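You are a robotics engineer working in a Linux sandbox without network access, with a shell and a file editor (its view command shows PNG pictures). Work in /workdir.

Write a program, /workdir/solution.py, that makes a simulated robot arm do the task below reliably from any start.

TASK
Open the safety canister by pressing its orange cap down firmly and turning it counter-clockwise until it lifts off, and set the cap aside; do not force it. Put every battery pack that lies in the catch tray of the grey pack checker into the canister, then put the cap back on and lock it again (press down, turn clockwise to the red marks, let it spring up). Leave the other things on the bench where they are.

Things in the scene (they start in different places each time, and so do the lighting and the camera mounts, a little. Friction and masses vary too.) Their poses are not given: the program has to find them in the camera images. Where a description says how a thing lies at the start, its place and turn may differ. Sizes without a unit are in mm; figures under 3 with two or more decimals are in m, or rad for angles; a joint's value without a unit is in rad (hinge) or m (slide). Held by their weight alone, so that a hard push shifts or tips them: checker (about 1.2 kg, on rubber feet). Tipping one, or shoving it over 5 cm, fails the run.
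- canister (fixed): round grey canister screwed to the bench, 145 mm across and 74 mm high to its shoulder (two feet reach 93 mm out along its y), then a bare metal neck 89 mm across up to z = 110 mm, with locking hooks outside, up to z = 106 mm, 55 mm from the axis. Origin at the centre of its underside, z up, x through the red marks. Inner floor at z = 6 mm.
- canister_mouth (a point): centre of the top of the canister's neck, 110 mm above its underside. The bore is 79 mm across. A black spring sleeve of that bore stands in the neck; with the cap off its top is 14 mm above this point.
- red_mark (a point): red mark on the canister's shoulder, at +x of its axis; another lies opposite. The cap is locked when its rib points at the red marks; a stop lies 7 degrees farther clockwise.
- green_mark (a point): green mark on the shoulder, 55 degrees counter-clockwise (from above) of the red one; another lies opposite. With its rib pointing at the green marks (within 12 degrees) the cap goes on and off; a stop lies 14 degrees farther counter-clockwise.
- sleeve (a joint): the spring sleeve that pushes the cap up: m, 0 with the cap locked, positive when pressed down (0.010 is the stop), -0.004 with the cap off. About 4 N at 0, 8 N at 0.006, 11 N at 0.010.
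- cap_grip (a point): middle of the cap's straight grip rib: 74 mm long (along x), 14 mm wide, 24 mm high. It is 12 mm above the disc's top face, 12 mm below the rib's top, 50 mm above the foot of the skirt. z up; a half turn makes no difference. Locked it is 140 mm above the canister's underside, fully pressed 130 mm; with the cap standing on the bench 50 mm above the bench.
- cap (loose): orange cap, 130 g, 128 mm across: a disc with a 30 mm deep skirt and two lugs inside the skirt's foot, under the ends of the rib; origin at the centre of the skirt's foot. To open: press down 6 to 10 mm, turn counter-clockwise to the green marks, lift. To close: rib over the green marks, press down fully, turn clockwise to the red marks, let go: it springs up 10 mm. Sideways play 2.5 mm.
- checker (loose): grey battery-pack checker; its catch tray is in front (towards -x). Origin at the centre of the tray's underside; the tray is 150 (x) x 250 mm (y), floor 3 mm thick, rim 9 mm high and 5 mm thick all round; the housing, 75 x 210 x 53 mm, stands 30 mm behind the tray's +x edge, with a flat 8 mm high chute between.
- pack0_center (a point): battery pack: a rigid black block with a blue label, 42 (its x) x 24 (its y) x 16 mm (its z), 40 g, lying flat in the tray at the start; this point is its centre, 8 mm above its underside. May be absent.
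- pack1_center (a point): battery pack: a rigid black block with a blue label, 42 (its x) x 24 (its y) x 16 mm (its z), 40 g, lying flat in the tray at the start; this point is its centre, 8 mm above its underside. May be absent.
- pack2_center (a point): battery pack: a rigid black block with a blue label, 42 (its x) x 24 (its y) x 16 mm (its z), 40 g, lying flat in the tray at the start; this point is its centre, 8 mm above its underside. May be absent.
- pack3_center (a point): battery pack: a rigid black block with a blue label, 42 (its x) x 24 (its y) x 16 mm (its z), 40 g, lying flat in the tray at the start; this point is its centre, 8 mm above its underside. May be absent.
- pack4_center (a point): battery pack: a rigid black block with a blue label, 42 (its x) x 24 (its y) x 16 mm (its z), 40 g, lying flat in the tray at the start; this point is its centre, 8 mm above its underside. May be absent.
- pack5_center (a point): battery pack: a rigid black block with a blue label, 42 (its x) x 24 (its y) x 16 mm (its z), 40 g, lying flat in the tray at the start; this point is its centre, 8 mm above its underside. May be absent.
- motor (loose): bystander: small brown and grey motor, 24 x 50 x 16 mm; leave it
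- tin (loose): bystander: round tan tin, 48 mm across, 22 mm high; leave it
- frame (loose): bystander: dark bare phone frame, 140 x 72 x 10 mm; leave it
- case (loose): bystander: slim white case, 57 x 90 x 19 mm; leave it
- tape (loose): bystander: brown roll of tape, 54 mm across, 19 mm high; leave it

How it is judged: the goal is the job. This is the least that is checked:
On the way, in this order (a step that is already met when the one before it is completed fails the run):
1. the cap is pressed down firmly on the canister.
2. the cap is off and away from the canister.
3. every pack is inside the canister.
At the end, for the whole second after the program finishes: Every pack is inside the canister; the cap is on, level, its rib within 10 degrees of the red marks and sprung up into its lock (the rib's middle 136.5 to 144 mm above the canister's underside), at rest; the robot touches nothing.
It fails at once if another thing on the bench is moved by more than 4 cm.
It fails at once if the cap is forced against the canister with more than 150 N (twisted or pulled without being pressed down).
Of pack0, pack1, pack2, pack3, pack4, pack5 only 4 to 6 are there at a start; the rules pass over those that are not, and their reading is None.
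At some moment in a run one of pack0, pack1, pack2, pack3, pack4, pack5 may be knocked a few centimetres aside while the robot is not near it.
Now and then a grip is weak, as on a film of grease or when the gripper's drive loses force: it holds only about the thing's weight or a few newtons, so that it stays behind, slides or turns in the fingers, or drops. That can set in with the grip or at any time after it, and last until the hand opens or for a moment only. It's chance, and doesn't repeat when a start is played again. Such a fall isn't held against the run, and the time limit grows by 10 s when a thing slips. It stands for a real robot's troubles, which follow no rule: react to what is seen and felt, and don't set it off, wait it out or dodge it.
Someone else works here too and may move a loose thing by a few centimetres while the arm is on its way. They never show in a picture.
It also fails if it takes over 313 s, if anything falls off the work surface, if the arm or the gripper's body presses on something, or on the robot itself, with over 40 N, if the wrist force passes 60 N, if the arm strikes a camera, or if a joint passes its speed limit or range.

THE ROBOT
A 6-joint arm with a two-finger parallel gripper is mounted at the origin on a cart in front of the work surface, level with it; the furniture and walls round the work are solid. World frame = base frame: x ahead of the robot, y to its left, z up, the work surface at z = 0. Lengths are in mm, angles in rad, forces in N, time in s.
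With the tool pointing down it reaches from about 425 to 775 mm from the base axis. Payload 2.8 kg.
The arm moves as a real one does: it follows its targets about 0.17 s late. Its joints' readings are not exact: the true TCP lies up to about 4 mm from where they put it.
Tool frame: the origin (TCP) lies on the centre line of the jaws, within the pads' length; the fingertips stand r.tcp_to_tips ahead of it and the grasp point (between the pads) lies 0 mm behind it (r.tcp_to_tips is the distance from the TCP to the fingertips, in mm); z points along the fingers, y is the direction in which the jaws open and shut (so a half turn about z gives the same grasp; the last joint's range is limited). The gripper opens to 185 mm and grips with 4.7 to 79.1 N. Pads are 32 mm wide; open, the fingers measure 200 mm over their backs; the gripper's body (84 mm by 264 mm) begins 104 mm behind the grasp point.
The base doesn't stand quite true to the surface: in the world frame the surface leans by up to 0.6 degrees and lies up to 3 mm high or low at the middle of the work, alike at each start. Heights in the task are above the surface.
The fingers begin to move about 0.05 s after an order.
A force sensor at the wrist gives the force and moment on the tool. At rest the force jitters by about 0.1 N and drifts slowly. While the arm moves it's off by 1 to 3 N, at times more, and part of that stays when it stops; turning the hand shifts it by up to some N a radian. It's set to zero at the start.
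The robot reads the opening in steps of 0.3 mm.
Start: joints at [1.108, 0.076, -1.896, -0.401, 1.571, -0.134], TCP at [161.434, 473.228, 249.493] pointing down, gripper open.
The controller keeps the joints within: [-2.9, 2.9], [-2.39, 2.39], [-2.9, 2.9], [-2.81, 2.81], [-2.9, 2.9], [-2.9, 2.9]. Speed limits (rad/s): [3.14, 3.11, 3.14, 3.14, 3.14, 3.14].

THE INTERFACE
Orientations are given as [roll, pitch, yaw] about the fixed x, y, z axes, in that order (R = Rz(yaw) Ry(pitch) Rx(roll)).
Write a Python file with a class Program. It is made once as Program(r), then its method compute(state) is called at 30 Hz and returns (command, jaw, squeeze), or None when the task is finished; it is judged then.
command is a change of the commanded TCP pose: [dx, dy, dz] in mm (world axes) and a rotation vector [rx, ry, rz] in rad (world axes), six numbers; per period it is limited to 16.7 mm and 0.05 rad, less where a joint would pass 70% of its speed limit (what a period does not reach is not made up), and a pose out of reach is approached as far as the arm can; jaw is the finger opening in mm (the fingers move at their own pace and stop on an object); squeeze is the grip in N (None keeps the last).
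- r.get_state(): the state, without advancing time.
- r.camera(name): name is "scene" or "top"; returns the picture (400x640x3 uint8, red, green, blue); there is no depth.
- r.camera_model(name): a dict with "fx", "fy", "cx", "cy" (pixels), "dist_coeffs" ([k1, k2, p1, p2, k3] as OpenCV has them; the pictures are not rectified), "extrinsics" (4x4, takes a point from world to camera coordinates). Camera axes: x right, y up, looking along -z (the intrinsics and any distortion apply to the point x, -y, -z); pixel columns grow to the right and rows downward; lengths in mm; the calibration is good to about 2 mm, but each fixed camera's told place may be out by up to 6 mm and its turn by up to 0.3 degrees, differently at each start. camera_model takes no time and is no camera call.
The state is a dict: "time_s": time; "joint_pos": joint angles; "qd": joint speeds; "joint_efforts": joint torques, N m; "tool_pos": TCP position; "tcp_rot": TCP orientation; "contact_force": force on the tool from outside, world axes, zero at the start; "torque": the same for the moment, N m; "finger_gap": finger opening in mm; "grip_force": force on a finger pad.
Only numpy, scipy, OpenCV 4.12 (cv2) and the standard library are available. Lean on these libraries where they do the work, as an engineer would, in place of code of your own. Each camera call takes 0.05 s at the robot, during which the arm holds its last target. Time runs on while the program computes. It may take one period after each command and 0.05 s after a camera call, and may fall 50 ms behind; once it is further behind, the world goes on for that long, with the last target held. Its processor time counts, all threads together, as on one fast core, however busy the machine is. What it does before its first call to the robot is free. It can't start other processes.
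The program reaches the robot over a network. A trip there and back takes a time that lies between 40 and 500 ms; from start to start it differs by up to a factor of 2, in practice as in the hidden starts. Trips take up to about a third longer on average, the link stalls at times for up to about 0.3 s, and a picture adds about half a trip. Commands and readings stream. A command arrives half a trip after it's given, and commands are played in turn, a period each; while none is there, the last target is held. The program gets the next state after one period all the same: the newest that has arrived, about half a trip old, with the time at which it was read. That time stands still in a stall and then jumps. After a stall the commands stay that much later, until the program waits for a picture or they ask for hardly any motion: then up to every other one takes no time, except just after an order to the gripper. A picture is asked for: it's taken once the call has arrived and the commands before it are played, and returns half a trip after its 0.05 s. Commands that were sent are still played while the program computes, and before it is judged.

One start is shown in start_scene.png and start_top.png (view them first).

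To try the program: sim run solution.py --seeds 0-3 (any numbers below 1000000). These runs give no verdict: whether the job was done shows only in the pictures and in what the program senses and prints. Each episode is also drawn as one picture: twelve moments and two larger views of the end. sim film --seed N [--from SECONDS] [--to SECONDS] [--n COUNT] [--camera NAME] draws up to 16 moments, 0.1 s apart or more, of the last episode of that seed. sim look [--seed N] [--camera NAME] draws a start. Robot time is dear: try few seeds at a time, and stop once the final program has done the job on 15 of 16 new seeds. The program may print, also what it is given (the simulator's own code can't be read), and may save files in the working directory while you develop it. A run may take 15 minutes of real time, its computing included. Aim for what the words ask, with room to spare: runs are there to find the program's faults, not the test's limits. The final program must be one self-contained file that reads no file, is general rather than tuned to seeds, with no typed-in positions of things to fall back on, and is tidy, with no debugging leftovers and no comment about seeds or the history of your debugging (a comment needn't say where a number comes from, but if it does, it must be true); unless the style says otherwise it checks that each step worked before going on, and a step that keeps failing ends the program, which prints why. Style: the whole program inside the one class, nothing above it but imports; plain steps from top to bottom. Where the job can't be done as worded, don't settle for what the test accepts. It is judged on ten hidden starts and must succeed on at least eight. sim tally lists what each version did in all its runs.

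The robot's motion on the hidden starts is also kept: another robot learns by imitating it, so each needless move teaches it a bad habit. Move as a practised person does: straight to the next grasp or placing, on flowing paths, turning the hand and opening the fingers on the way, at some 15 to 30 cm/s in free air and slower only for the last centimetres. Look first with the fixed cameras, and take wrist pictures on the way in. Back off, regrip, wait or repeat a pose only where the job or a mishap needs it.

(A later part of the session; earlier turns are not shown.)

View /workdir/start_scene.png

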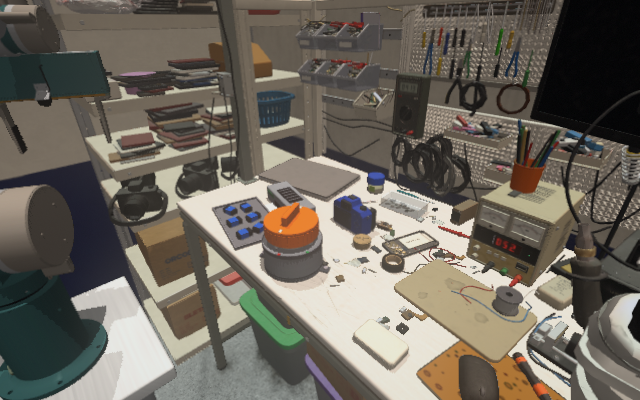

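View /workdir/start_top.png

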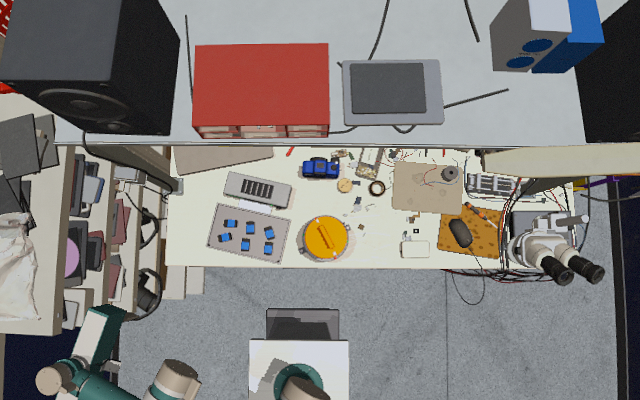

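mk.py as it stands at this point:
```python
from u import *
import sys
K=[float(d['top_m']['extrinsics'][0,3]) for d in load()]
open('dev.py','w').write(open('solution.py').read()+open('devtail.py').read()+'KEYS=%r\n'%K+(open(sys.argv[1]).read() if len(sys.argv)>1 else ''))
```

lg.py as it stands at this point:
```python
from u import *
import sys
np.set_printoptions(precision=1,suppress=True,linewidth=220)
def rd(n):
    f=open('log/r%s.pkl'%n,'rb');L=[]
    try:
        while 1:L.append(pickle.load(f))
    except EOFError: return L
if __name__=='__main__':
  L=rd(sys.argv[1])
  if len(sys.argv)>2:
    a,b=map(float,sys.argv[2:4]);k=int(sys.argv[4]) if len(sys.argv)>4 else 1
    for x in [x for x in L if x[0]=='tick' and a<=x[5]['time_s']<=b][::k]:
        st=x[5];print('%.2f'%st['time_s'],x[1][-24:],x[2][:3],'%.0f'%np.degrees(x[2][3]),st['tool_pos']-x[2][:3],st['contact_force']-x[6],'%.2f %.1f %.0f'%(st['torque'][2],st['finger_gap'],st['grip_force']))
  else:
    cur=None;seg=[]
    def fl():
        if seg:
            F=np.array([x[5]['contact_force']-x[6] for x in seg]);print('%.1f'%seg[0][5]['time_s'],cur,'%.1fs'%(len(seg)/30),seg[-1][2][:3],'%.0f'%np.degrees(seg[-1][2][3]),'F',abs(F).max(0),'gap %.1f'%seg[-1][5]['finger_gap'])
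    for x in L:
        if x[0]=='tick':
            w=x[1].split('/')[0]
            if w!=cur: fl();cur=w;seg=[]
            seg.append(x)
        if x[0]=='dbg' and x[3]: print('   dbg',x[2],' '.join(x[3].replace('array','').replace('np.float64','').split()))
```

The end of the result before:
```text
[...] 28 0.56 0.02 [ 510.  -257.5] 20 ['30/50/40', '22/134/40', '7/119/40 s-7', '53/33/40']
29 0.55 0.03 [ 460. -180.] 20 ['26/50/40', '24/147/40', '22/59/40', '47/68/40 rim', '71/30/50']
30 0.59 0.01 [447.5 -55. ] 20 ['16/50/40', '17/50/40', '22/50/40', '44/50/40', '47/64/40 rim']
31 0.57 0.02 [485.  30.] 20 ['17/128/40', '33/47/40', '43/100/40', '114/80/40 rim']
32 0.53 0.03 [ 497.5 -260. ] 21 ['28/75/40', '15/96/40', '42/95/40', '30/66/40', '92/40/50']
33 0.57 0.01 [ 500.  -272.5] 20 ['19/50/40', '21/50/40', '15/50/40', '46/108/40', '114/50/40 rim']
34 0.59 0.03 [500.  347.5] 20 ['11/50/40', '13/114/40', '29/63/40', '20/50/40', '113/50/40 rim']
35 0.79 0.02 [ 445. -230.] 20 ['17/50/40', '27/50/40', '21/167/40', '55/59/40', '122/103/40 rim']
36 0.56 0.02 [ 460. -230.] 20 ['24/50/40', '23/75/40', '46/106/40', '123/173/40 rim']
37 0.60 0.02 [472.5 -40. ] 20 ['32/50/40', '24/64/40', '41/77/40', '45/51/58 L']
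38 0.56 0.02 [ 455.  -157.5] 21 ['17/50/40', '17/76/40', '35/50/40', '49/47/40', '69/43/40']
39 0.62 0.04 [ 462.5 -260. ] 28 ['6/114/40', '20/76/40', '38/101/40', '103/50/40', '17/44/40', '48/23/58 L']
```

```bash
cd /workdir; python3 mk.py; for s in 1 21 10 37 23; do sim run dev.py --seeds $s | grep -v "^1 run\|log/r\|printed"; done; for i in 1 21 10 37 23; do echo == $i; python3 lg.py $i | cut -c1-230 | grep -v "dbg end.*top\|^[0-9.]* p.*F \[.\.. .\.. .\..\]"; done
```

```text
seed 1: ran (58.75 s, 0.46 s of it while the program computed)
  peaks (forces smoothed over 0.04 s; joint_speed as a share of its limit): {'wrist_N': 28.72, 'joint_speed': 0.43}; upsets: ['pack3 knocked at 44.5 s']
    At 35.4 s: the hand met something.
    Done: 4 packs in the canister, cap locked.
seed 1 drawn, picture: /workdir/pics/film_49_1.png
seed 21: ran (59.33 s, 0.31 s of it while the program computed)
  peaks (forces smoothed over 0.04 s; joint_speed as a share of its limit): {'wrist_N': 25.91, 'joint_speed': 0.43}; upsets: ['pack1 knocked at 41.7 s']
    At 21.2 s: the grip is weak.
    At 35.6 s: the grip is weak.
    Done: 5 packs in the canister, cap locked.
seed 21 drawn, picture: /workdir/pics/film_50_21.png
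seed 10: ran (8.06 s, 0.28 s of it while the program computed)
  peaks (forces smoothed over 0.04 s; joint_speed as a share of its limit): {'wrist_N': 56.06, 'joint_speed': 0.17}
    At 6.2 s: the cap resists turning.
    Stopped: the hand met something.
seed 10 drawn, picture: /workdir/pics/film_51_10.png
seed 37: ran (55.52 s, 0.33 s of it while the program computed)
  peaks (forces smoothed over 0.04 s; joint_speed as a share of its limit): {'wrist_N': 24.86, 'joint_speed': 0.43}
    Done: 4 packs in the canister, cap locked.
seed 37 drawn, picture: /workdir/pics/film_52_37.png
seed 23: ran (50.82 s, 0.42 s of it while the program computed)
  peaks (forces smoothed over 0.04 s; joint_speed as a share of its limit): {'wrist_N': 31.29, 'joint_speed': 0.39}; upsets: ['pack5 knocked at 34.0 s']
    Done: 4 packs in the canister, cap locked.
seed 23 drawn, picture: /workdir/pics/film_53_23.png
== 1
   dbg reach_seated_cap/travel ([(1.475513692762031), (3.8271697387099266)], [(-5.104636264569832), (-2.958382245266076)])
0.0 reach_seated_cap 4.7s [ 501.7 -170.7  128.5] 36 F [4.3 2.5 5.2] gap 15.4
5.4 press_and_turn 1.9s [ 501.8 -170.6  130.9] 91 F [ 8.4  5.1 24.1] gap 13.8
   dbg set_cap_aside/wait (([0., 0.]), 0.0)
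7.4 set_cap_aside 4.1s [492.7 362.7  52.8] 51 F [10.2  4.7 17. ] gap 14.1
   dbg pick_pack/travel (([-0.12, 0.12]), {'xy': ([497.64, 232.28]), 'yaw': (0.47546315704899483), 'slide': 0, 'tips': 8.5, 'span': 24.0, 'opening': 40.0, 'room': (26.957632109243825), 'hand_room': (62.493133747709564)}, (42.0, 24
11.7 pick_pack 2.2s [497.6 232.3  19.1] 27 F [ 3.9  2.9 12.6] gap 23.9
   dbg pick_pack/travel (([-0.12, 0.38]), {'xy': ([487.87, 162.4 ]), 'yaw': (-0.2282441766630502), 'slide': 0, 'tips': 8.5, 'span': 24.0, 'opening': 40.0, 'room': (45.18708646438242), 'hand_room': 50.0}, (42.0, 24.0, 16.0), 3.0)
   dbg pick_pack/travel (([0.12, 0.38]), {'xy': ([438.1 , 66.59]), 'yaw': (0.4194976057908892), 'slide': 0, 'tips': (12.0), 'span': 24.0, 'opening': 40.0, 'room': (111.94290216972112), 'hand_room': 50.0}, (42.0, 24.0, 16.0), 3.0)
   dbg pick_pack/travel (([ 0.38, -0.12]), {'xy': ([430.91, 242.9 ]), 'yaw': (1.689791359302614), 'slide': 0, 'tips': (12.0), 'span': 24.0, 'opening': 40.0, 'room': (43.19555299005279), 'hand_room': (76.89090872112277)}, (42.0, 24
35.3 put_pack 0.1s [429.9 242.5  23.7] 97 F [14.4  5.4 22.7] gap 37.1
35.4 let_go 0.1s [429.9 242.5  23.7] 97 F [12.8  2.9 18.7] gap 23.9
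35.5 look_for_packs 1.6s [349.7 283.2 184.6] 97 F [5.1 2.  8.3] gap 37.4
   dbg pick_pack/travel ([10, 32, 79], ([427.97, 246.18]))
   dbg pick_pack/travel (([ 0.38, -0.12]), {'xy': ([429.63, 236.95]), 'yaw': (1.712683570834625), 'slide': -7, 'tips': (12.0), 'span': 24.0, 'opening': 40.0, 'room': (48.83281941595031), 'hand_room': (80.7324240336764)}, (42.0, 24
37.1 pick_pack 1.9s [429.6 236.9  22.6] 98 F [17.6  3.3 21.3] gap 25.3
39.4 put_pack 3.3s [ 502.7 -177.6   76.6] 98 F [ 4.5  2.9 10.1] gap 24.3
42.7 grip_loose_cap 5.1s [492.7 362.9  52.1] 51 F [5.  3.2 5.4] gap 14.1
   dbg line_up_cap/travel (([ 501.23, -170.36, 136.49, 0. , 0. ]), ([1.06, 1.39, 0. , 0. , 0. ]), (0.8260869565217391), ([ 0.58, 0.01, 1.13, -0.01, -0.02]), (0.5652173913043478))
48.0 line_up_cap 3.5s [ 501.1 -172.3  179.6] 91 F [4.3 2.1 6.5] gap 13.8
51.7 lower_cap 1.4s [ 501.1 -172.3  136.6] 91 F [0.9 0.8 1.5] gap 13.8
53.1 press_and_turn 2.7s [ 499.5 -171.9  130.9] 36 F [11.1  6.5 28.4] gap 13.8
55.8 let_cap_spring_up 1.4s [ 499.5 -171.9  213.6] 36 F [ 4.9  7.7 10.9] gap 17.1
   dbg end ([([ 497.44, -170.81, 90. , 0. , 0. ]), ([ 503.3 , -163.76, 83. , 0. , 0. ])], (0.0))
== 21
   dbg reach_seated_cap/travel ([(-2.455544475466013), (-2.003596610710269)], [(-11.89871445569125), (-11.840938192425352)])
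0.0 reach_seated_cap 4.6s [529.7 -23.7 129.3] -34 F [3.5 3.1 5.3] gap 15.4
5.2 press_and_turn 2.0s [529.7 -23.7 131. ] 22 F [ 8.5  4.8 25.5] gap 13.8
   dbg set_cap_aside/wait (([-0.77, -6.14]), (0.8260869565217391))
7.3 set_cap_aside 3.2s [ 447.6 -171.    50.8] 22 F [ 6.4  2.9 15.7] gap 14.1
   dbg pick_pack/travel (([-0.38, 0.12]), {'xy': ([452.48, 247.31]), 'yaw': (0.1208842934807155), 'slide': 0, 'tips': 8.5, 'span': 24.0, 'opening': 40.0, 'room': (15.180662087865386), 'hand_room': (97.37118810606076)}, (42.0, 24.0
10.6 pick_pack 3.6s [452.5 247.3  19.7] 7 F [ 2.5  3.2 12.9] gap 23.9
   dbg pick_pack/travel (([0.12, 0.12]), {'xy': ([521.11, 266.72]), 'yaw': (-0.09313100149145148), 'slide': 0, 'tips': 8.5, 'span': 24.0, 'opening': 40.0, 'room': (12.719144752098929), 'hand_room': (32.108904990955374)}, (42.0, 24
   dbg pick_pack/travel (([0.38, 0.38]), {'xy': ([472.07, 184.14]), 'yaw': (-1.6396027831496784), 'slide': 0, 'tips': 8.5, 'span': 24.0, 'opening': 40.0, 'room': (94.58512198950095), 'hand_room': (145.47123886463913)}, (42.0, 24.0
   dbg pick_pack/travel (([ 0.12, -0.38]), {'xy': ([462.79, 333.31]), 'yaw': (-1.8191716025688223), 'slide': 7, 'tips': (12.0), 'span': 24.0, 'opening': 50.08, 'room': (12.404785981916277), 'hand_room': (21.613203777847062)}, (42.
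31.7 pick_pack 3.5s [462.8 333.3  23.2] -104 F [10.8  2.7 14.3] gap 23.9
35.5 put_pack 4.1s [527.9 -30.5  77.2] -104 F [ 8.8  2.9 11.5] gap 23.9
   dbg pick_pack/travel (([ 0.38, -0.38]), {'xy': ([523.26, 318.61]), 'yaw': (0.30269061849510115), 'slide': -7, 'tips': 8.5, 'span': 24.0, 'opening': 50.08, 'room': (58.21047218059428), 'hand_room': (19.65655835766276)}, (42.0, 2
   dbg grip_loose_cap/travel (([-2.17, 2.37]), (0.8913043478260869))
46.9 grip_loose_cap 2.8s [ 447.6 -171.2   50.3] 22 F [2.  1.9 3.6] gap 14.1
   dbg line_up_cap/travel (([529.2 , -23.82, 136.79, 0. , 0. ]), ([0.58, 1.04, 0. , 0. , 0. ]), (0.6956521739130435), ([-0.44, -0.25, 2.15, 0.02, -0.01]), (0.5163043478260869))
50.0 line_up_cap 2.2s [529.5 -24.6 180.2] 22 F [2.  2.1 3.9] gap 13.8
52.4 lower_cap 1.4s [529.5 -24.6 137.2] 22 F [2.1 0.8 1.5] gap 14.1
53.8 press_and_turn 2.7s [529.5 -24.2 131.6] -33 F [ 8.2  4.7 24.7] gap 13.8
56.5 let_cap_spring_up 1.4s [529.5 -24.2 214.2] -33 F [ 4.7  3.2 16. ] gap 17.1
   dbg end ([([528.89, -23.24, 90. , 0. , 0. ]), ([534.83, -15.11, 83. , 0. , 0. ])], (0.9999999999999887))
== 10
   dbg reach_seated_cap/travel ([(-1.2938290150439153), (-0.47497525066137314)], [(-8.793977361736875), (-7.05741515304103)])
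0.0 reach_seated_cap 5.1s [550.5 -71.6 126. ] -27 F [4.3 2.9 5.2] gap 15.4
5.8 press_and_turn 0.4s [550.5 -71.6 129.9] -27 F [18.4  3.9 37.3] gap 15.4
6.2 let_go 0.1s [550.5 -71.6 129.9] -27 F [27.1  5.1 47.9] gap 15.4
6.3 look_for_cap 0.1s [552.  -73.  129.9] -27 F [35.9  4.7 52.1] gap 20.0
== 37
   dbg reach_seated_cap/travel ([(1.9111144952476025), (2.6352313980460167)], [(-3.4192727406819663), (-2.133166212024111)])
0.0 reach_seated_cap 4.9s [ 496.  -208.6  128.5] -6 F [5.8 4.5 5.4] gap 15.4
5.6 press_and_turn 1.9s [ 496.  -208.6  130.5] 51 F [ 8.   6.9 22.3] gap 13.8
   dbg set_cap_aside/wait (([ 2.12, -1.83]), (0.782608695652174))
7.5 set_cap_aside 2.9s [470.  -42.5  51.5] 51 F [ 6.5  4.7 16.6] gap 14.1
   dbg pick_pack/travel (([-0.38, -0.12]), {'xy': ([492.09, 142.93]), 'yaw': (-0.020235058548139673), 'slide': 0, 'tips': 8.5, 'span': 24.0, 'opening': 40.0, 'room': (32.21377572958924), 'hand_room': 50.0}, (42.0, 24.0, 16.0), 3.0
10.6 pick_pack 2.7s [492.1 142.9  18.9] -1 F [ 6.4  2.7 13.3] gap 23.9
   dbg pick_pack/travel (([-0.12, 0.12]), {'xy': ([510.96, 215.35]), 'yaw': (0.03745956792916527), 'slide': 0, 'tips': 8.5, 'span': 24.0, 'opening': 40.0, 'room': (24.30422474247649), 'hand_room': (67.05200498053397)}, (42.0, 24.0
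   dbg pick_pack/travel (([ 0.12, -0.12]), {'xy': ([448.96, 233.75]), 'yaw': (-1.4923925723689209), 'slide': 0, 'tips': 8.5, 'span': 24.0, 'opening': 40.0, 'room': (41.76122426090641), 'hand_room': (80.90098658218342)}, (42.0, 24.
   dbg pick_pack/travel (([0.38, 0.12]), {'xy': ([517.2 , 284.31]), 'yaw': (-1.4171334859310007), 'slide': 7, 'tips': 8.5, 'span': 24.0, 'opening': 50.08, 'room': (39.39113870112351), 'hand_room': (20.39493843239955)}, (42.0, 24.0
   dbg grip_loose_cap/travel (([-4.04, 1.49]), (0.8478260869565217))
40.5 grip_loose_cap 3.2s [469.9 -42.5  51. ] -129 F [1.9 4.5 3.4] gap 14.1
   dbg line_up_cap/travel (([ 495.29, -208.17, 136.1 , 0. , 0. ]), ([3.24, 2.11, 0. , 0. , 0. ]), (0.8043478260869565), ([ 2.69, 0.81, 0.08, -0.03, 0. ]), (0.6141304347826086))
44.0 line_up_cap 4.2s [ 493.5 -211.1  179.4] 51 F [6.3 6.9 4.3] gap 13.8
48.5 lower_cap 1.4s [ 493.5 -211.1  136.4] 51 F [1.3 0.5 1.8] gap 13.8
49.9 press_and_turn 2.7s [ 491.5 -208.4  130.6] -5 F [ 8.4  5.5 25.2] gap 13.8
52.6 let_cap_spring_up 1.4s [ 491.5 -208.4  213.4] -5 F [ 7.7  5.1 11.4] gap 17.1
   dbg end ([([ 491.91, -207.54, 90. , 0. , 0. ]), ([ 497.77, -201.08, 83. , 0. , 0. ])], (-0.49999999999999434))
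== 23
   dbg reach_seated_cap/travel ([(-1.4188611073927446), (-0.5390337407588959)], [(-2.516375816229618), (-0.7304187832456647)])
0.0 reach_seated_cap 4.7s [ 512.4 -177.7  128.5] -1 F [3.5 7.8 5.4] gap 15.4
5.5 press_and_turn 2.1s [ 512.4 -177.7  130.8] 54 F [ 7.6  6.4 25.1] gap 13.8
   dbg set_cap_aside/wait (([2.2 , 1.15]), (0.5108695652173914))
7.6 set_cap_aside 3.0s [548.5 -21.6  51. ] 54 F [ 8.9  6.4 17.1] gap 14.1
   dbg pick_pack/travel (([0.38, 0.12]), {'xy': ([492.56, 95.33]), 'yaw': (1.4464057394910395), 'slide': 0, 'tips': 8.5, 'span': 24.0, 'opening': 40.0, 'room': (14.734307385504572), 'hand_room': 50.0}, (42.0, 24.0, 16.0), 3.0)
10.7 pick_pack 2.5s [492.6  95.3  18.9] 83 F [ 4.8  7.9 11.5] gap 23.9
   dbg pick_pack/travel (([ 0.12, -0.12]), {'xy': ([493.43, 249.51]), 'yaw': (1.6861260062687329), 'slide': 0, 'tips': 8.5, 'span': 24.0, 'opening': 40.0, 'room': (31.527498850696652), 'hand_room': (57.62850342852448)}, (42.0, 24.
   dbg pick_pack/travel (([-0.12, 0.12]), {'xy': ([544.34, 139.52]), 'yaw': (0.40630021393983623), 'slide': 0, 'tips': 8.5, 'span': 24.0, 'opening': 40.0, 'room': (14.812364002379912), 'hand_room': 50.0}, (42.0, 24.0, 16.0), 3.0)
   dbg pick_pack/travel (([-0.12, 0.12]), {'xy': ([527.59, 192.71]), 'yaw': (0.3068178049825837), 'slide': 0, 'tips': 8.5, 'span': 24.0, 'opening': 40.0, 'room': (61.226211917909524), 'hand_room': (89.69341632484469)}, (42.0, 24.0
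   dbg grip_loose_cap/travel (([-4. , 1.82]), (0.5652173913043478))
37.8 grip_loose_cap 3.0s [548.6 -21.7  50.5] 54 F [2.2 4.3 3. ] gap 14.1
   dbg line_up_cap/travel (([ 512.17, -177.33, 136.7 , 0. , 0. ]), ([1.45, 0.29, 0. , 0. , 0. ]), (0.9130434782608695), ([ 0.52, -0.86, 0.94, 0. , 0. ]), (0.6413043478260869))
41.2 line_up_cap 2.3s [ 511.1 -178.4  179.4] 54 F [2.  2.7 3.5] gap 13.8
43.7 lower_cap 1.4s [ 511.1 -178.4  136.4] 54 F [1.2 0.9 2.1] gap 14.1
45.1 press_and_turn 2.8s [ 510.2 -177.4  131. ] -1 F [11.3  9.2 31.1] gap 13.8
47.9 let_cap_spring_up 1.4s [ 510.2 -177.4  213.4] -1 F [ 3.4 11.3 10.9] gap 17.1
   dbg end ([([ 508.84, -175.81, 90. , 0. , 0. ]), ([ 514.85, -168.55, 83. , 0. , 0. ])], (-0.5000000000000198))
```

```bash
cd /workdir; python3 lg.py 10 4.8 6.5; echo; python3 lg.py 1 34.3 35.6 2; echo; python3 lg.py 1 38.4 39.7 2; echo; python3 lg.py 21 20.9 22.5 2; echo;  python3 lg.py 37 10.2 11.0 ; python3 lg.py 37 4.6 6.1 2;python3 lg.py 1 42.7 51 12
```

```text
4.80 reach_seated_cap/creep [550.5 -71.6 143.5] -27 [2.3 5.5 8.2] [ 0.1 -0.2  0.4] -0.01 52.2 0
4.80 reach_seated_cap/creep [550.5 -71.6 142.7] -27 [2.3 5.5 9.1] [ 0.1 -0.2  0.4] -0.01 52.2 0
4.80 reach_seated_cap/creep [550.5 -71.6 141.8] -27 [2.3 5.5 9.9] [ 0.1 -0.2  0.4] -0.01 52.2 0
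4.80 reach_seated_cap/creep [550.5 -71.6 141. ] -27 [ 2.3  5.5 10.7] [ 0.1 -0.2  0.4] -0.01 52.2 0
4.80 reach_seated_cap/creep [550.5 -71.6 141. ] -27 [ 2.3  5.5 10.7] [ 0.1 -0.2  0.4] -0.01 52.2 0
4.80 reach_seated_cap/creep [550.5 -71.6 141. ] -27 [ 2.3  5.5 10.7] [ 0.1 -0.2  0.4] -0.01 52.2 0
4.80 reach_seated_cap/creep [550.5 -71.6 141. ] -27 [ 2.3  5.5 10.7] [ 0.1 -0.2  0.4] -0.01 52.2 0
5.07 reach_seated_cap/creep [550.5 -71.6 140.2] -27 [-0.7  0.4  3.3] [ 0.1 -0.6 -0.5] -0.01 25.6 0
5.09 reach_seated_cap/creep [550.5 -71.6 139.3] -27 [-0.7  0.3  4.1] [ 0.1 -0.3 -0.5] -0.02 21.3 0
5.13 reach_seated_cap/creep [550.5 -71.6 138.5] -27 [-0.5  0.2  5. ] [-0.2 -0.3 -0.3] -0.01 18.0 0
5.16 reach_seated_cap/creep [550.5 -71.6 137.7] -27 [-0.4  0.1  5.9] [-0.3 -0.3  0. ] -0.01 17.1 0
5.20 reach_seated_cap/creep [550.5 -71.6 136.8] -27 [-0.3 -0.   6.7] [-2.  -1.1  1.2] -0.04 16.1 1
5.23 reach_seated_cap/creep [550.5 -71.6 136. ] -27 [-0.2 -0.1  7.4] [-1.9 -1.9  1.8] -0.03 15.7 1
5.26 reach_seated_cap/creep [550.5 -71.6 135.2] -27 [-0.1 -0.2  8. ] [-1.7 -1.9  2. ] -0.02 15.7 1
5.30 reach_seated_cap/creep [550.5 -71.6 134.3] -27 [ 0.1 -0.3  8.3] [-1.  -2.4  2.4] -0.02 15.7 1
5.33 reach_seated_cap/creep [550.5 -71.6 133.5] -27 [ 0.1 -0.3  8.5] [-0.5 -2.5  2.2] -0.01 15.4 1
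5.36 reach_seated_cap/creep [550.5 -71.6 132.7] -27 [ 0.  -0.3  8.8] [-0.5 -2.1  1.6] -0.02 15.4 1
5.40 reach_seated_cap/creep [550.5 -71.6 131.8] -27 [-0.2 -0.2  8.7] [ 0.2 -1.4  0.7] -0.02 15.4 1
5.43 reach_seated_cap/creep [550.5 -71.6 131. ] -27 [-0.4 -0.1  8.9] [ 0.1 -0.6  0.2] -0.02 15.4 0
5.47 reach_seated_cap/creep [550.5 -71.6 130.2] -27 [-0.4 -0.1  9.3] [-0.1 -0.7  0.3] -0.02 15.4 0
5.49 reach_seated_cap/creep [550.5 -71.6 129.3] -27 [-0.4 -0.1  9.8] [-0.2 -0.3  0.3] -0.02 15.4 0
5.53 reach_seated_cap/creep [550.5 -71.6 128.5] -27 [-0.4 -0.1 10.1] [-1.8 -0.2  2.8] -0.02 15.4 2
5.54 reach_seated_cap/creep [550.5 -71.6 127.7] -27 [-0.4 -0.1 10.7] [-2.4 -0.3  2.5] -0.02 15.4 2
5.54 reach_seated_cap/creep [550.5 -71.6 127.7] -27 [-0.4 -0.1 10.7] [-2.4 -0.3  2.5] -0.02 15.4 2
5.54 reach_seated_cap/creep [550.5 -71.6 127.7] -27 [-0.4 -0.1 10.7] [-2.4 -0.3  2.5] -0.02 15.4 2
5.54 reach_seated_cap/creep [550.5 -71.6 127.7] -27 [-0.4 -0.1 10.7] [-2.4 -0.3  2.5] -0.02 15.4 2
5.69 reach_seated_cap/creep [550.5 -71.6 126.8] -27 [-0.4 -0.1  8.3] [-3.7  0.2  4.9] -0.01 15.4 2
5.72 reach_seated_cap/creep [550.5 -71.6 126. ] -27 [-0.4 -0.1  8.3] [-3.6  0.1  5.2] -0.01 15.4 3
5.77 and_turn/press_cap/creep [550.5 -71.6 126. ] -27 [-0.3 -0.1  7.3] [-4.6  0.6  5.9] -0.02 15.4 3
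5.80 and_turn/press_cap/creep [550.5 -71.6 125.7] -27 [-0.3 -0.1  6.8] [-4.9  0.5  6.5] -0.01 15.4 3
5.83 and_turn/press_cap/creep [550.5 -71.6 125.3] -27 [-0.3 -0.1  6.5] [-5.2  0.3  6.8] 0.00 15.4 4
5.86 and_turn/press_cap/creep [550.5 -71.6 125. ] -27 [-0.3 -0.1  6.1] [-5.   0.9  7.4] -0.02 15.4 4
5.89 and_turn/press_cap/creep [550.5 -71.6 124.7] -27 [-0.3 -0.1  5.6] [-5.7  1.3  7.9] -0.02 15.4 4
5.93 and_turn/press_cap/creep [550.5 -71.6 124.3] -27 [-0.3 -0.1  4.9] [-6.2  1.5  9. ] -0.01 15.4 5
5.96 press_and_turn/press_cap [550.5 -71.6 129.9] -27 [-0.3 -0.1 -1.2] [-12.4   2.6  22.4] -0.02 15.4 14
5.99 _and_turn/press_cap/wait [550.5 -71.6 129.9] -27 [ 0.4 -0.3 -1.2] [-8.6  2.2 19.2] -0.02 15.4 10
6.03 _and_turn/press_cap/wait [550.5 -71.6 129.9] -27 [ 1.  -0.4 -1.2] [-8.7  2.3 21.7] -0.01 15.4 11
6.06 _and_turn/press_cap/wait [550.5 -71.6 129.9] -27 [ 1.4 -0.5 -1.2] [-9.5  1.9 24. ] -0.04 15.4 14
6.10 _and_turn/press_cap/wait [550.5 -71.6 129.9] -27 [ 1.9 -0.7 -1.2] [-10.4   1.9  26.5] -0.02 15.4 15
6.13 _and_turn/press_cap/wait [550.5 -71.6 129.9] -27 [ 2.2 -0.8 -1.2] [-10.5   2.1  28. ] -0.02 15.4 16
6.17 _and_turn/press_cap/wait [550.5 -71.6 129.9] -27 [ 2.5 -0.8 -1.2] [-18.4   3.9  37.3] -0.05 15.4 19
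6.19 let_go/wait [550.5 -71.6 129.9] -27 [ 2.5 -0.8 -1.3] [-22.7   4.6  42.2] -0.07 15.4 22
6.23 let_go/wait [550.5 -71.6 129.9] -27 [ 2.6 -0.9 -1.3] [-27.1   5.1  47.1] -0.12 15.4 26
6.27 let_go/wait [550.5 -71.6 129.9] -27 [ 2.6 -0.9 -1.3] [-26.2   4.6  47.9] -0.15 15.4 27
6.29 /clear_view/travel/watch [551.  -72.1 129.9] -27 [ 1.9 -0.9 -1.3] [-35.9  -2.7  52.1] -0.44 14.1 36

34.33 pick_pack/travel [430.9 242.9  63.6] 97 [ 0.6 -1.8 36.7] [ 4.8  2.4 -3.2] -0.01 40.0 0
34.55 pick_pack/travel [430.9 242.9  61.6] 97 [-1.7 -1.5  4.3] [ 0.3  0.8 -0.3] -0.02 40.0 0
34.62 pick_pack/travel [430.9 242.9  55.6] 97 [-1.1 -1.1  8. ] [0.2 0.4 0.8] -0.02 40.0 0
34.69 pick_pack/travel [430.9 242.9  46.3] 97 [-0.2 -0.6 17.3] [-0.   0.5  0.9] -0.01 40.0 0
34.76 pick_pack/travel [430.9 242.9  37.2] 97 [ 0.6 -0.1 26. ] [-0.2 -0.   1.2] -0.02 40.0 0
34.83 pick_pack/travel [430.9 242.9  31.8] 97 [ 1.3  0.4 29.2] [0.  0.5 1.8] -0.02 40.0 0
34.89 pick_pack/travel [430.9 242.9  28.1] 97 [ 1.5  0.6 27.2] [ 0.5 -0.3  1.2] -0.02 40.0 0
34.96 pick_pack/travel [430.9 242.9  24.5] 97 [ 1.   0.4 22.6] [0.  0.2 1.2] -0.02 40.0 0
35.02 pick_pack/travel [430.9 242.9  22.6] 97 [ 0.   0.  16.2] [-0.3 -0.6 -0.2] -0.02 40.0 0
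35.09 ick_pack/close_on/arrive [430.9 242.9  22.6] 97 [-0.6 -0.2  9.8] [0.4 0.3 0.3] -0.02 40.0 0
35.16 ick_pack/close_on/arrive [430.9 242.9  22.6] 97 [-0.5 -0.2  5.3] [-0.  -0.2  0.4] -0.03 40.0 0
35.23 pick_pack/close_on [430.9 242.9  22.6] 97 [-0.4 -0.2  2. ] [-0.4  0.3  0.5] -0.02 40.0 0
35.29 pick_pack/close_on [430.9 242.9  22.6] 97 [-0.5 -0.2  0. ] [-1.1 -0.1  3.9] -0.01 40.0 3
35.36 _pack/carry/travel/watch [430.3 242.6  23.3] 97 [ 0.4  0.3 -1. ] [-13.3  -5.4  22.7] 0.16 40.0 11
35.42 let_go/wait [429.9 242.5  23.7] 97 [ 0.   1.6 -1.4] [-12.8   2.3  18.7] -0.04 32.5 10
35.49 let_go/wait [429.9 242.5  23.7] 97 [ 0.   2.2 -1.2] [-3.6  2.9  9.3] -0.04 23.9 13
35.56 _packs/clear_view/travel [429.9 242.5  25.6] 97 [ 0.1  2.2 -3.1] [-2.1  2.   7.1] -0.07 24.3 4

38.43 pick_pack/travel [429.6 236.9  61.6] 98 [-4.1  1.8  3.5] [-1.6  0.7  0.5] -0.02 40.0 0
38.50 pick_pack/travel [429.6 236.9  55.6] 98 [-2.8  1.3  7.7] [-1.4  0.4  0.7] -0.03 40.0 0
38.57 pick_pack/travel [429.6 236.9  46.3] 98 [-1.6  1.2 17. ] [-1.4  0.4  1.1] -0.01 40.0 0
38.63 pick_pack/travel [429.6 236.9  37.2] 98 [-0.4  1.3 25.9] [-1.3  0.5  1.7] -0.01 40.0 0
38.69 pick_pack/travel [429.6 236.9  31.8] 98 [ 0.3  1.3 29.8] [-1.6  0.5  2.3] -0.02 40.0 0
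38.77 pick_pack/travel [429.6 236.9  28.1] 98 [ 0.9  1.3 27.9] [-1.6  0.5  3.1] -0.02 40.0 0
38.83 pick_pack/travel [429.6 236.9  24.5] 98 [ 0.7  1.1 24.7] [-0.8  0.2  1.8] -0.02 40.0 0
38.89 pick_pack/travel [429.6 236.9  22.6] 98 [-0.2  0.6 18. ] [-2.2  0.3 -0.3] -0.02 40.0 0
38.97 ick_pack/close_on/arrive [429.6 236.9  22.6] 98 [-1.   0.3 10.3] [-2.   0.4  0.6] -0.01 40.0 0
39.03 ick_pack/close_on/arrive [429.6 236.9  22.6] 98 [-1.   0.2  5.7] [-2.1  1.2  0.9] -0.02 40.0 0
39.10 pick_pack/close_on [429.6 236.9  22.6] 98 [-0.8  0.2  2.3] [-1.6  1.   1.2] -0.01 40.0 0
39.17 pick_pack/close_on [429.6 236.9  22.6] 98 [-0.8  0.1  0.1] [-1.9  0.5  0.6] -0.03 40.0 0
39.23 pick_pack/close_on [429.6 236.9  22.6] 98 [-0.5  0.2 -0.4] [-10.8  -2.5  16.3] -0.08 40.0 8
39.30 pick_pack/close_on [429.6 236.9  22.6] 98 [-0.9  0.5 -0.5] [-15.2   3.3  18.4] -0.25 33.8 10
39.37 pick_pack/close_on [429.6 236.9  22.6] 98 [ 0.6 -0.5  0.2] [ 0.5 -0.4  2.1] -0.10 25.3 12
39.43 put_pack/carry/travel [429.6 236.9  24.5] 98 [ 0.6 -0.6 -2. ] [1.9 0.6 8.6] -0.12 25.3 15
39.50 put_pack/carry/travel [429.6 236.9  30.5] 98 [ 0.7 -0.6 -7.9] [-0.2 -0.3 10. ] -0.10 25.3 15
39.57 put_pack/carry/travel [429.6 236.9  40.3] 98 [  0.7  -0.6 -17.8] [-0.1 -0.1 10. ] -0.11 25.3 15
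39.63 put_pack/carry/travel [429.6 236.9  54.1] 98 [  0.7  -0.6 -31.6] [0.5 0.  8.1] -0.09 25.3 14
39.70 put_pack/carry/travel [429.6 236.9  71.7] 98 [ -0.6  -1.1 -48.7] [3.1 1.2 0.6] -0.13 25.3 12

20.95 pick_pack/close_on [521.1 266.7  19.7] -5 [-0.3  0.1 -0.7] [-1.  -0.4  1.8] 0.05 34.8 0
21.02 pick_pack/close_on [521.1 266.7  19.7] -5 [-0.1  0.1 -0.7] [-0.9  0.   1.9] 0.04 23.9 0
21.08 put_pack/carry/travel [521.1 266.7  21.6] -5 [-0.   0.2 -2.6] [-0.9 -0.   1.5] 0.05 23.9 12
21.15 put_pack/carry/travel [521.1 266.7  27.5] -5 [-0.   0.2 -8.5] [-0.9 -0.   1.8] 0.05 23.9 12
21.22 put_pack/carry/travel [521.1 266.7  37.3] -5 [  0.    0.2 -18.3] [-0.8 -0.1  2.4] 0.05 23.9 9
21.28 t_pack/carry/let_go/wait [521.1 266.7  37.3] -5 [  0.    0.2 -18.3] [-0.7  0.2  1.8] 0.06 23.9 2
21.35 put_pack/carry/travel [521.1 266.7  36.3] -5 [ -0.9  -0.2 -16.6] [-1.1 -0.3  0.2] 0.05 23.9 2
21.42 put_pack/carry/travel [521.1 266.7  33.1] -5 [-2.3 -0.7 -9.4] [-1.7  0.1  1.2] 0.04 26.6 0
21.48 put_pack/carry/travel [521.1 266.7  28.5] -5 [-2.  -0.6  1.2] [-0.9 -0.4  2.5] 0.06 28.5 0
21.55 put_pack/carry/travel [521.1 266.7  23.8] -5 [-1.6 -0.4  9.3] [-1.4 -0.5  2.7] 0.05 33.8 0
21.62 put_pack/carry/travel [521.1 266.7  20.6] -5 [-1.2 -0.3 13.1] [-1.2 -0.2  2.1] 0.05 35.4 0
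21.68 ck/carry/close_on/arrive [521.1 266.7  19.7] -5 [-1.3 -0.3 12.5] [-1.6 -0.1  2.4] 0.06 35.8 0
21.75 ck/carry/close_on/arrive [521.1 266.7  19.7] -5 [-0.6 -0.   9.2] [-1.   0.3  2.4] 0.05 36.1 0
21.82 ck/carry/close_on/arrive [521.1 266.7  19.7] -5 [-0.4  0.   4.8] [-1.  -0.2  1. ] 0.06 36.1 0
21.88 put_pack/carry/close_on [521.1 266.7  19.7] -5 [-0.5 -0.   1.1] [-0.8  0.   1. ] 0.05 36.1 0
21.95 put_pack/carry/close_on [521.1 266.7  19.7] -5 [-0.5  0.  -0.6] [-0.7 -0.3  0.9] 0.06 36.1 0
22.02 put_pack/carry/close_on [521.1 266.7  19.7] -5 [-0.1  0.1 -0.9] [-0.8 -0.   1.6] 0.05 32.8 0
22.08 put_pack/carry/close_on [521.1 266.7  19.7] -5 [ 0.2  0.3 -0.7] [-0.8  0.8  1.1] 0.04 23.9 11
22.15 put_pack/carry/travel [521.1 266.7  21.6] -5 [ 0.3  0.3 -2.5] [-1.1 -0.3  1.3] 0.06 23.9 12
22.22 put_pack/carry/travel [521.1 266.7  27.5] -5 [ 0.4  0.3 -8.3] [-1.  -0.2  1.1] 0.05 23.9 12
22.28 put_pack/carry/travel [521.1 266.7  37.3] -5 [  0.4   0.3 -18.1] [-0.9 -0.1  1.1] 0.05 23.9 12
22.35 put_pack/carry/travel [521.1 266.7  50.9] -5 [  0.4   0.3 -31.7] [-0.9 -0.1  0.7] 0.05 23.9 12
22.42 put_pack/carry/travel [521.1 266.7  68.3] -5 [ -0.5   0.  -48.4] [-0.5  0.1 -0.1] 0.05 23.9 12
22.48 put_pack/carry/travel [521.1 266.7  86.8] -5 [ -2.2  -0.6 -62.7] [-0.4 -0.7 -0.4] 0.06 23.9 12

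10.21 set_cap_aside/creep [470.  -42.5  50. ] 51 [-0.  -0.1  1.9] [-3.2 -1.5 -1.3] 0.05 13.8 30
10.23 set_cap_aside/creep [470.  -42.5  49.7] 51 [ 0. -0.  2.] [-3.1 -1.3 -1.3] 0.04 13.8 30
10.28 set_cap_aside/creep [470.  -42.5  49.4] 51 [ 0.  -0.   1.9] [-2.9 -1.5 -1. ] 0.05 13.8 30
10.31 set_cap_aside/creep [470.  -42.5  49. ] 51 [-0.   0.   1.8] [-3.4 -1.3 -1.5] 0.05 13.8 30
10.34 set_cap_aside/creep [470.  -42.5  48.7] 51 [-0.   0.   1.8] [-3.4 -1.5 -1.5] 0.03 13.8 30
10.38 set_cap_aside [470.  -42.5  51.5] 51 [-0.   0.  -1.5] [-4.4 -2.5  2.9] 0.09 13.8 29
10.41 set_cap_aside/wait [470.  -42.5  51.5] 51 [ 0.2  0.  -1.6] [-5.1 -1.8  5.1] 0.12 13.8 29
10.59 set_cap_aside/wait [470.  -42.5  51.5] 51 [ 0.9 -0.2 -2. ] [-6.5 -2.7 13.2] 0.14 14.1 30
10.62 pick_pack/travel [470.  -42.5  52.5] 51 [ 0.9 -0.2 -2.9] [-6.4 -2.7 13.3] 0.14 14.1 30
10.66 pick_pack/travel [470.  -42.5  53.5] 51 [ 0.9 -0.2 -4. ] [-5.8 -2.4 11. ] 0.15 14.1 30
10.70 pick_pack/travel [470.  -42.5  55.9] 51 [ 0.9 -0.2 -6.3] [-1.9 -2.5  3.3] 0.04 15.1 8
10.72 pick_pack/travel [470.  -42.5  59.3] 51 [ 0.9 -0.3 -9.7] [-1.8 -2.4  4.4] 0.04 15.7 8
10.75 pick_pack/travel [470.  -42.5  63.6] 51 [  0.9  -0.3 -14. ] [-1.5 -2.4  4.9] 0.04 16.4 8
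10.79 pick_pack/travel [470.  -42.5  69. ] 51 [  0.7  -0.3 -19.4] [-1.6 -2.5  4.1] 0.03 16.7 8
10.82 pick_pack/travel [470.  -42.5  75.3] 50 [  0.3  -0.2 -25.7] [-1.3 -2.4  3.3] 0.03 16.7 8
10.87 pick_pack/travel [470.  -41.9  82.5] 50 [ -0.9  -0.5 -32.8] [-2.9 -1.1 -0.5] 0.04 17.1 0
10.89 pick_pack/travel [470.2 -40.6  89.5] 50 [ -2.1  -1.6 -39.6] [-3.2 -1.2 -1.4] 0.05 17.1 0
10.93 pick_pack/travel [470.4 -38.5  95.1] 49 [ -3.7  -3.3 -44.3] [-3.2 -1.2 -2.1] 0.04 17.1 0
10.96 pick_pack/travel [470.8 -35.8  99.6] 49 [ -5.1  -5.8 -46.9] [-3.7 -1.2 -2.3] 0.04 17.1 0
10.99 pick_pack/travel [471.2 -32.3 103.1] 48 [ -6.1  -9.1 -47.4] [-3.9 -1.3 -2.8] 0.04 17.1 0
4.71 reach_seated_cap/travel [ 498.6 -206.2  154.4] -6 [0.4 0.6 0.9] [-0.1  0.2  0.1] 0.10 52.2 0
4.78 reach_seated_cap/travel [ 497.5 -207.2  150.8] -6 [1.4 1.7 4.3] [0.  0.3 0. ] 0.10 52.2 0
4.84 reach_seated_cap/travel [ 496.4 -208.2  147.3] -6 [2.5 2.6 7.7] [ 0.   0.1 -0. ] 0.10 52.2 0
4.90 reach_seated_cap/creep [ 496.  -208.6  145.2] -6 [2.9 2.8 9.4] [-0.1  0.6  0.6] 0.10 52.2 0
4.97 reach_seated_cap/creep [ 496.  -208.6  143.5] -6 [2.5 2.1 9.3] [0.3 0.5 0.5] 0.10 52.2 0
5.04 reach_seated_cap/creep [ 496.  -208.6  141.8] -6 [1.5 1.4 7.9] [ 0.2  0.5 -0.1] 0.10 51.8 0
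5.12 reach_seated_cap/creep [ 496.  -208.6  140.2] -6 [0.1 0.8 5.7] [ 0.1  0.2 -0.4] 0.10 43.0 0
5.17 reach_seated_cap/creep [ 496.  -208.6  138.5] -6 [-0.5  0.5  5.2] [-0.4  0.3 -0.2] 0.10 33.1 0
5.24 reach_seated_cap/creep [ 496.  -208.6  136.8] -6 [-0.5  0.2  5. ] [-0.   0.1 -0.2] 0.09 21.3 0
5.31 reach_seated_cap/creep [ 496.  -208.6  135.2] -6 [-0.4  0.1  5.2] [ 0.1 -0.1  0. ] 0.11 17.1 0
5.38 reach_seated_cap/creep [ 496.  -208.6  133.5] -6 [-0.3  0.   5.4] [ 0.2 -0.2 -0. ] 0.10 15.7 0
5.45 reach_seated_cap/creep [ 496.  -208.6  131.8] -6 [-0.2  0.   5.3] [-1.3  2.5  3.2] 0.10 15.7 2
5.52 reach_seated_cap/creep [ 496.  -208.6  130.2] -6 [-0.2  0.   5.4] [-1.9  3.1  4.1] 0.10 15.4 2
5.57 reach_seated_cap/creep [ 496.  -208.6  128.5] -6 [-0.2  0.1  5.9] [-2.6  3.4  5.4] 0.11 15.4 3
5.64 and_turn/press_cap/creep [ 496.  -208.6  127.8] -6 [-0.2  0.   4.7] [-3.5  4.   6.8] 0.12 15.4 3
5.71 and_turn/press_cap/creep [ 496.  -208.6  127.2] -6 [-0.2  0.   3.7] [-4.2  4.3  7.5] 0.12 15.4 4
5.78 and_turn/press_cap/creep [ 496.  -208.6  126.5] -6 [-0.1  0.   2.9] [-3.2  5.2  8.6] 0.11 15.4 4
5.84 press_and_turn/press_cap [ 496.  -208.6  129.6] -6 [ 0.1 -0.1 -1.2] [-7.2  6.9 18.4] 0.12 15.1 10
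5.92 _and_turn/press_cap/wait [ 496.  -208.6  129.6] -6 [ 0.8 -0.6 -1.2] [-7.3  4.9 18.7] 0.10 15.1 13
5.98 _and_turn/press_cap/wait [ 496.  -208.6  129.6] -6 [ 1.3 -0.9 -1.2] [-8.   4.7 22.3] 0.09 15.1 15
6.04 _and_turn/press_cap/wait [ 496.  -208.6  129.6] -6 [ 1.3 -1.1 -1.1] [ 0.9 -3.2 15.2] 0.02 13.8 58
42.70 put_pack/wait [ 502.7 -177.6   76.6] 98 [-0.5  0.  -0.1] [-1.5  0.4  0.2] -0.02 24.3 12
43.26 grip_loose_cap/travel [ 502.7 -177.6  131.7] 98 [ -4.2   1.7 -53.4] [-2.2  0.6 -1.4] -0.03 31.2 0
43.67 grip_loose_cap/travel [ 501.8 -127.2  169.6] 94 [ -1.7 -46.6 -22.1] [-1.3 -1.9  2.3] -0.02 31.2 0
44.07 grip_loose_cap/travel [499.8 -22.2 169.6] 85 [  1.3 -77.8  -2.4] [-2.3 -1.   1.9] -0.02 47.9 0
44.46 grip_loose_cap/travel [497.9  82.9 169.6] 75 [  1.1 -80.1  -3. ] [-2.2 -1.   1.6] -0.01 47.9 0
44.87 grip_loose_cap/travel [495.9 187.9 169.6] 66 [  0.6 -78.2  -1.8] [-2.  -2.5  0.5] -0.00 47.9 0
45.27 grip_loose_cap/travel [494.  293.  169.6] 57 [  1.1 -78.6  -1.9] [-3.5 -0.9  1.4] 0.00 47.9 0
45.67 grip_loose_cap/travel [492.7 362.1 119.4] 51 [  1.8 -43.6  43.7] [-4.3 -2.1  2.9] 0.00 47.9 0
46.07 grip_loose_cap/travel [492.7 362.9  86.1] 51 [ 1.1 -3.3 23.9] [0.8 0.1 0.3] 0.01 47.9 0
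46.47 grip_loose_cap/travel [492.7 362.9  73.6] 51 [-0.5 -0.8  5.3] [0.4 0.5 1. ] -0.00 47.9 0
46.87 grip_loose_cap/travel [492.7 362.9  64.8] 51 [-0.3  0.2  5. ] [0.7 0.  1.3] 0.01 47.9 0
47.27 grip_loose_cap/travel [492.7 362.9  56.1] 51 [-0.4  0.1  4.7] [ 0.3 -0.2  1.2] -0.00 47.9 0
47.67 grip_loose_cap/close_on [492.7 362.9  52.1] 51 [-0.5  0.   0.3] [ 0.5 -0.3  1.3] -0.00 47.9 0
48.07 line_up_cap/carry/travel [492.7 362.9  60.1] 51 [-0.1  0.4 -8.7] [-0.4 -0.5  6.3] 0.03 14.1 20
48.47 line_up_cap/carry/travel [492.8 358.3 157.1] 51 [ -5.4   1.9 -83.6] [ 0.1 -0.4 -1.2] -0.00 13.8 20
48.86 line_up_cap/carry/travel [494.3 268.2 195.6] 58 [ -3.9  74.6 -22.4] [0.6 1.  0.2] -0.00 13.8 20
49.26 line_up_cap/carry/travel [496.1 160.8 195.6] 66 [-3.5 81.  -4.2] [ 2.3 -0.4 -0.5] 0.00 13.8 20
49.67 line_up_cap/carry/travel [497.9  53.3 195.6] 74 [-3.  79.  -3.9] [ 1.  -1.1 -2.3] 0.00 13.8 20
50.07 line_up_cap/carry/travel [499.7 -54.2 195.6] 82 [-2.5 79.4 -3.9] [ 3.   1.7 -0.5] 0.01 13.8 20
50.47 line_up_cap/carry/travel [ 501.4 -156.2  194.9] 90 [-3.2 74.8 -2.5] [3.1 1.1 0.6] -0.01 13.8 20
50.87 ine_up_cap/settle/arrive [ 501.7 -170.7  187.6] 91 [-3.   8.6 -1.5] [ 3.6  1.  -0.6] -0.01 13.8 20
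```

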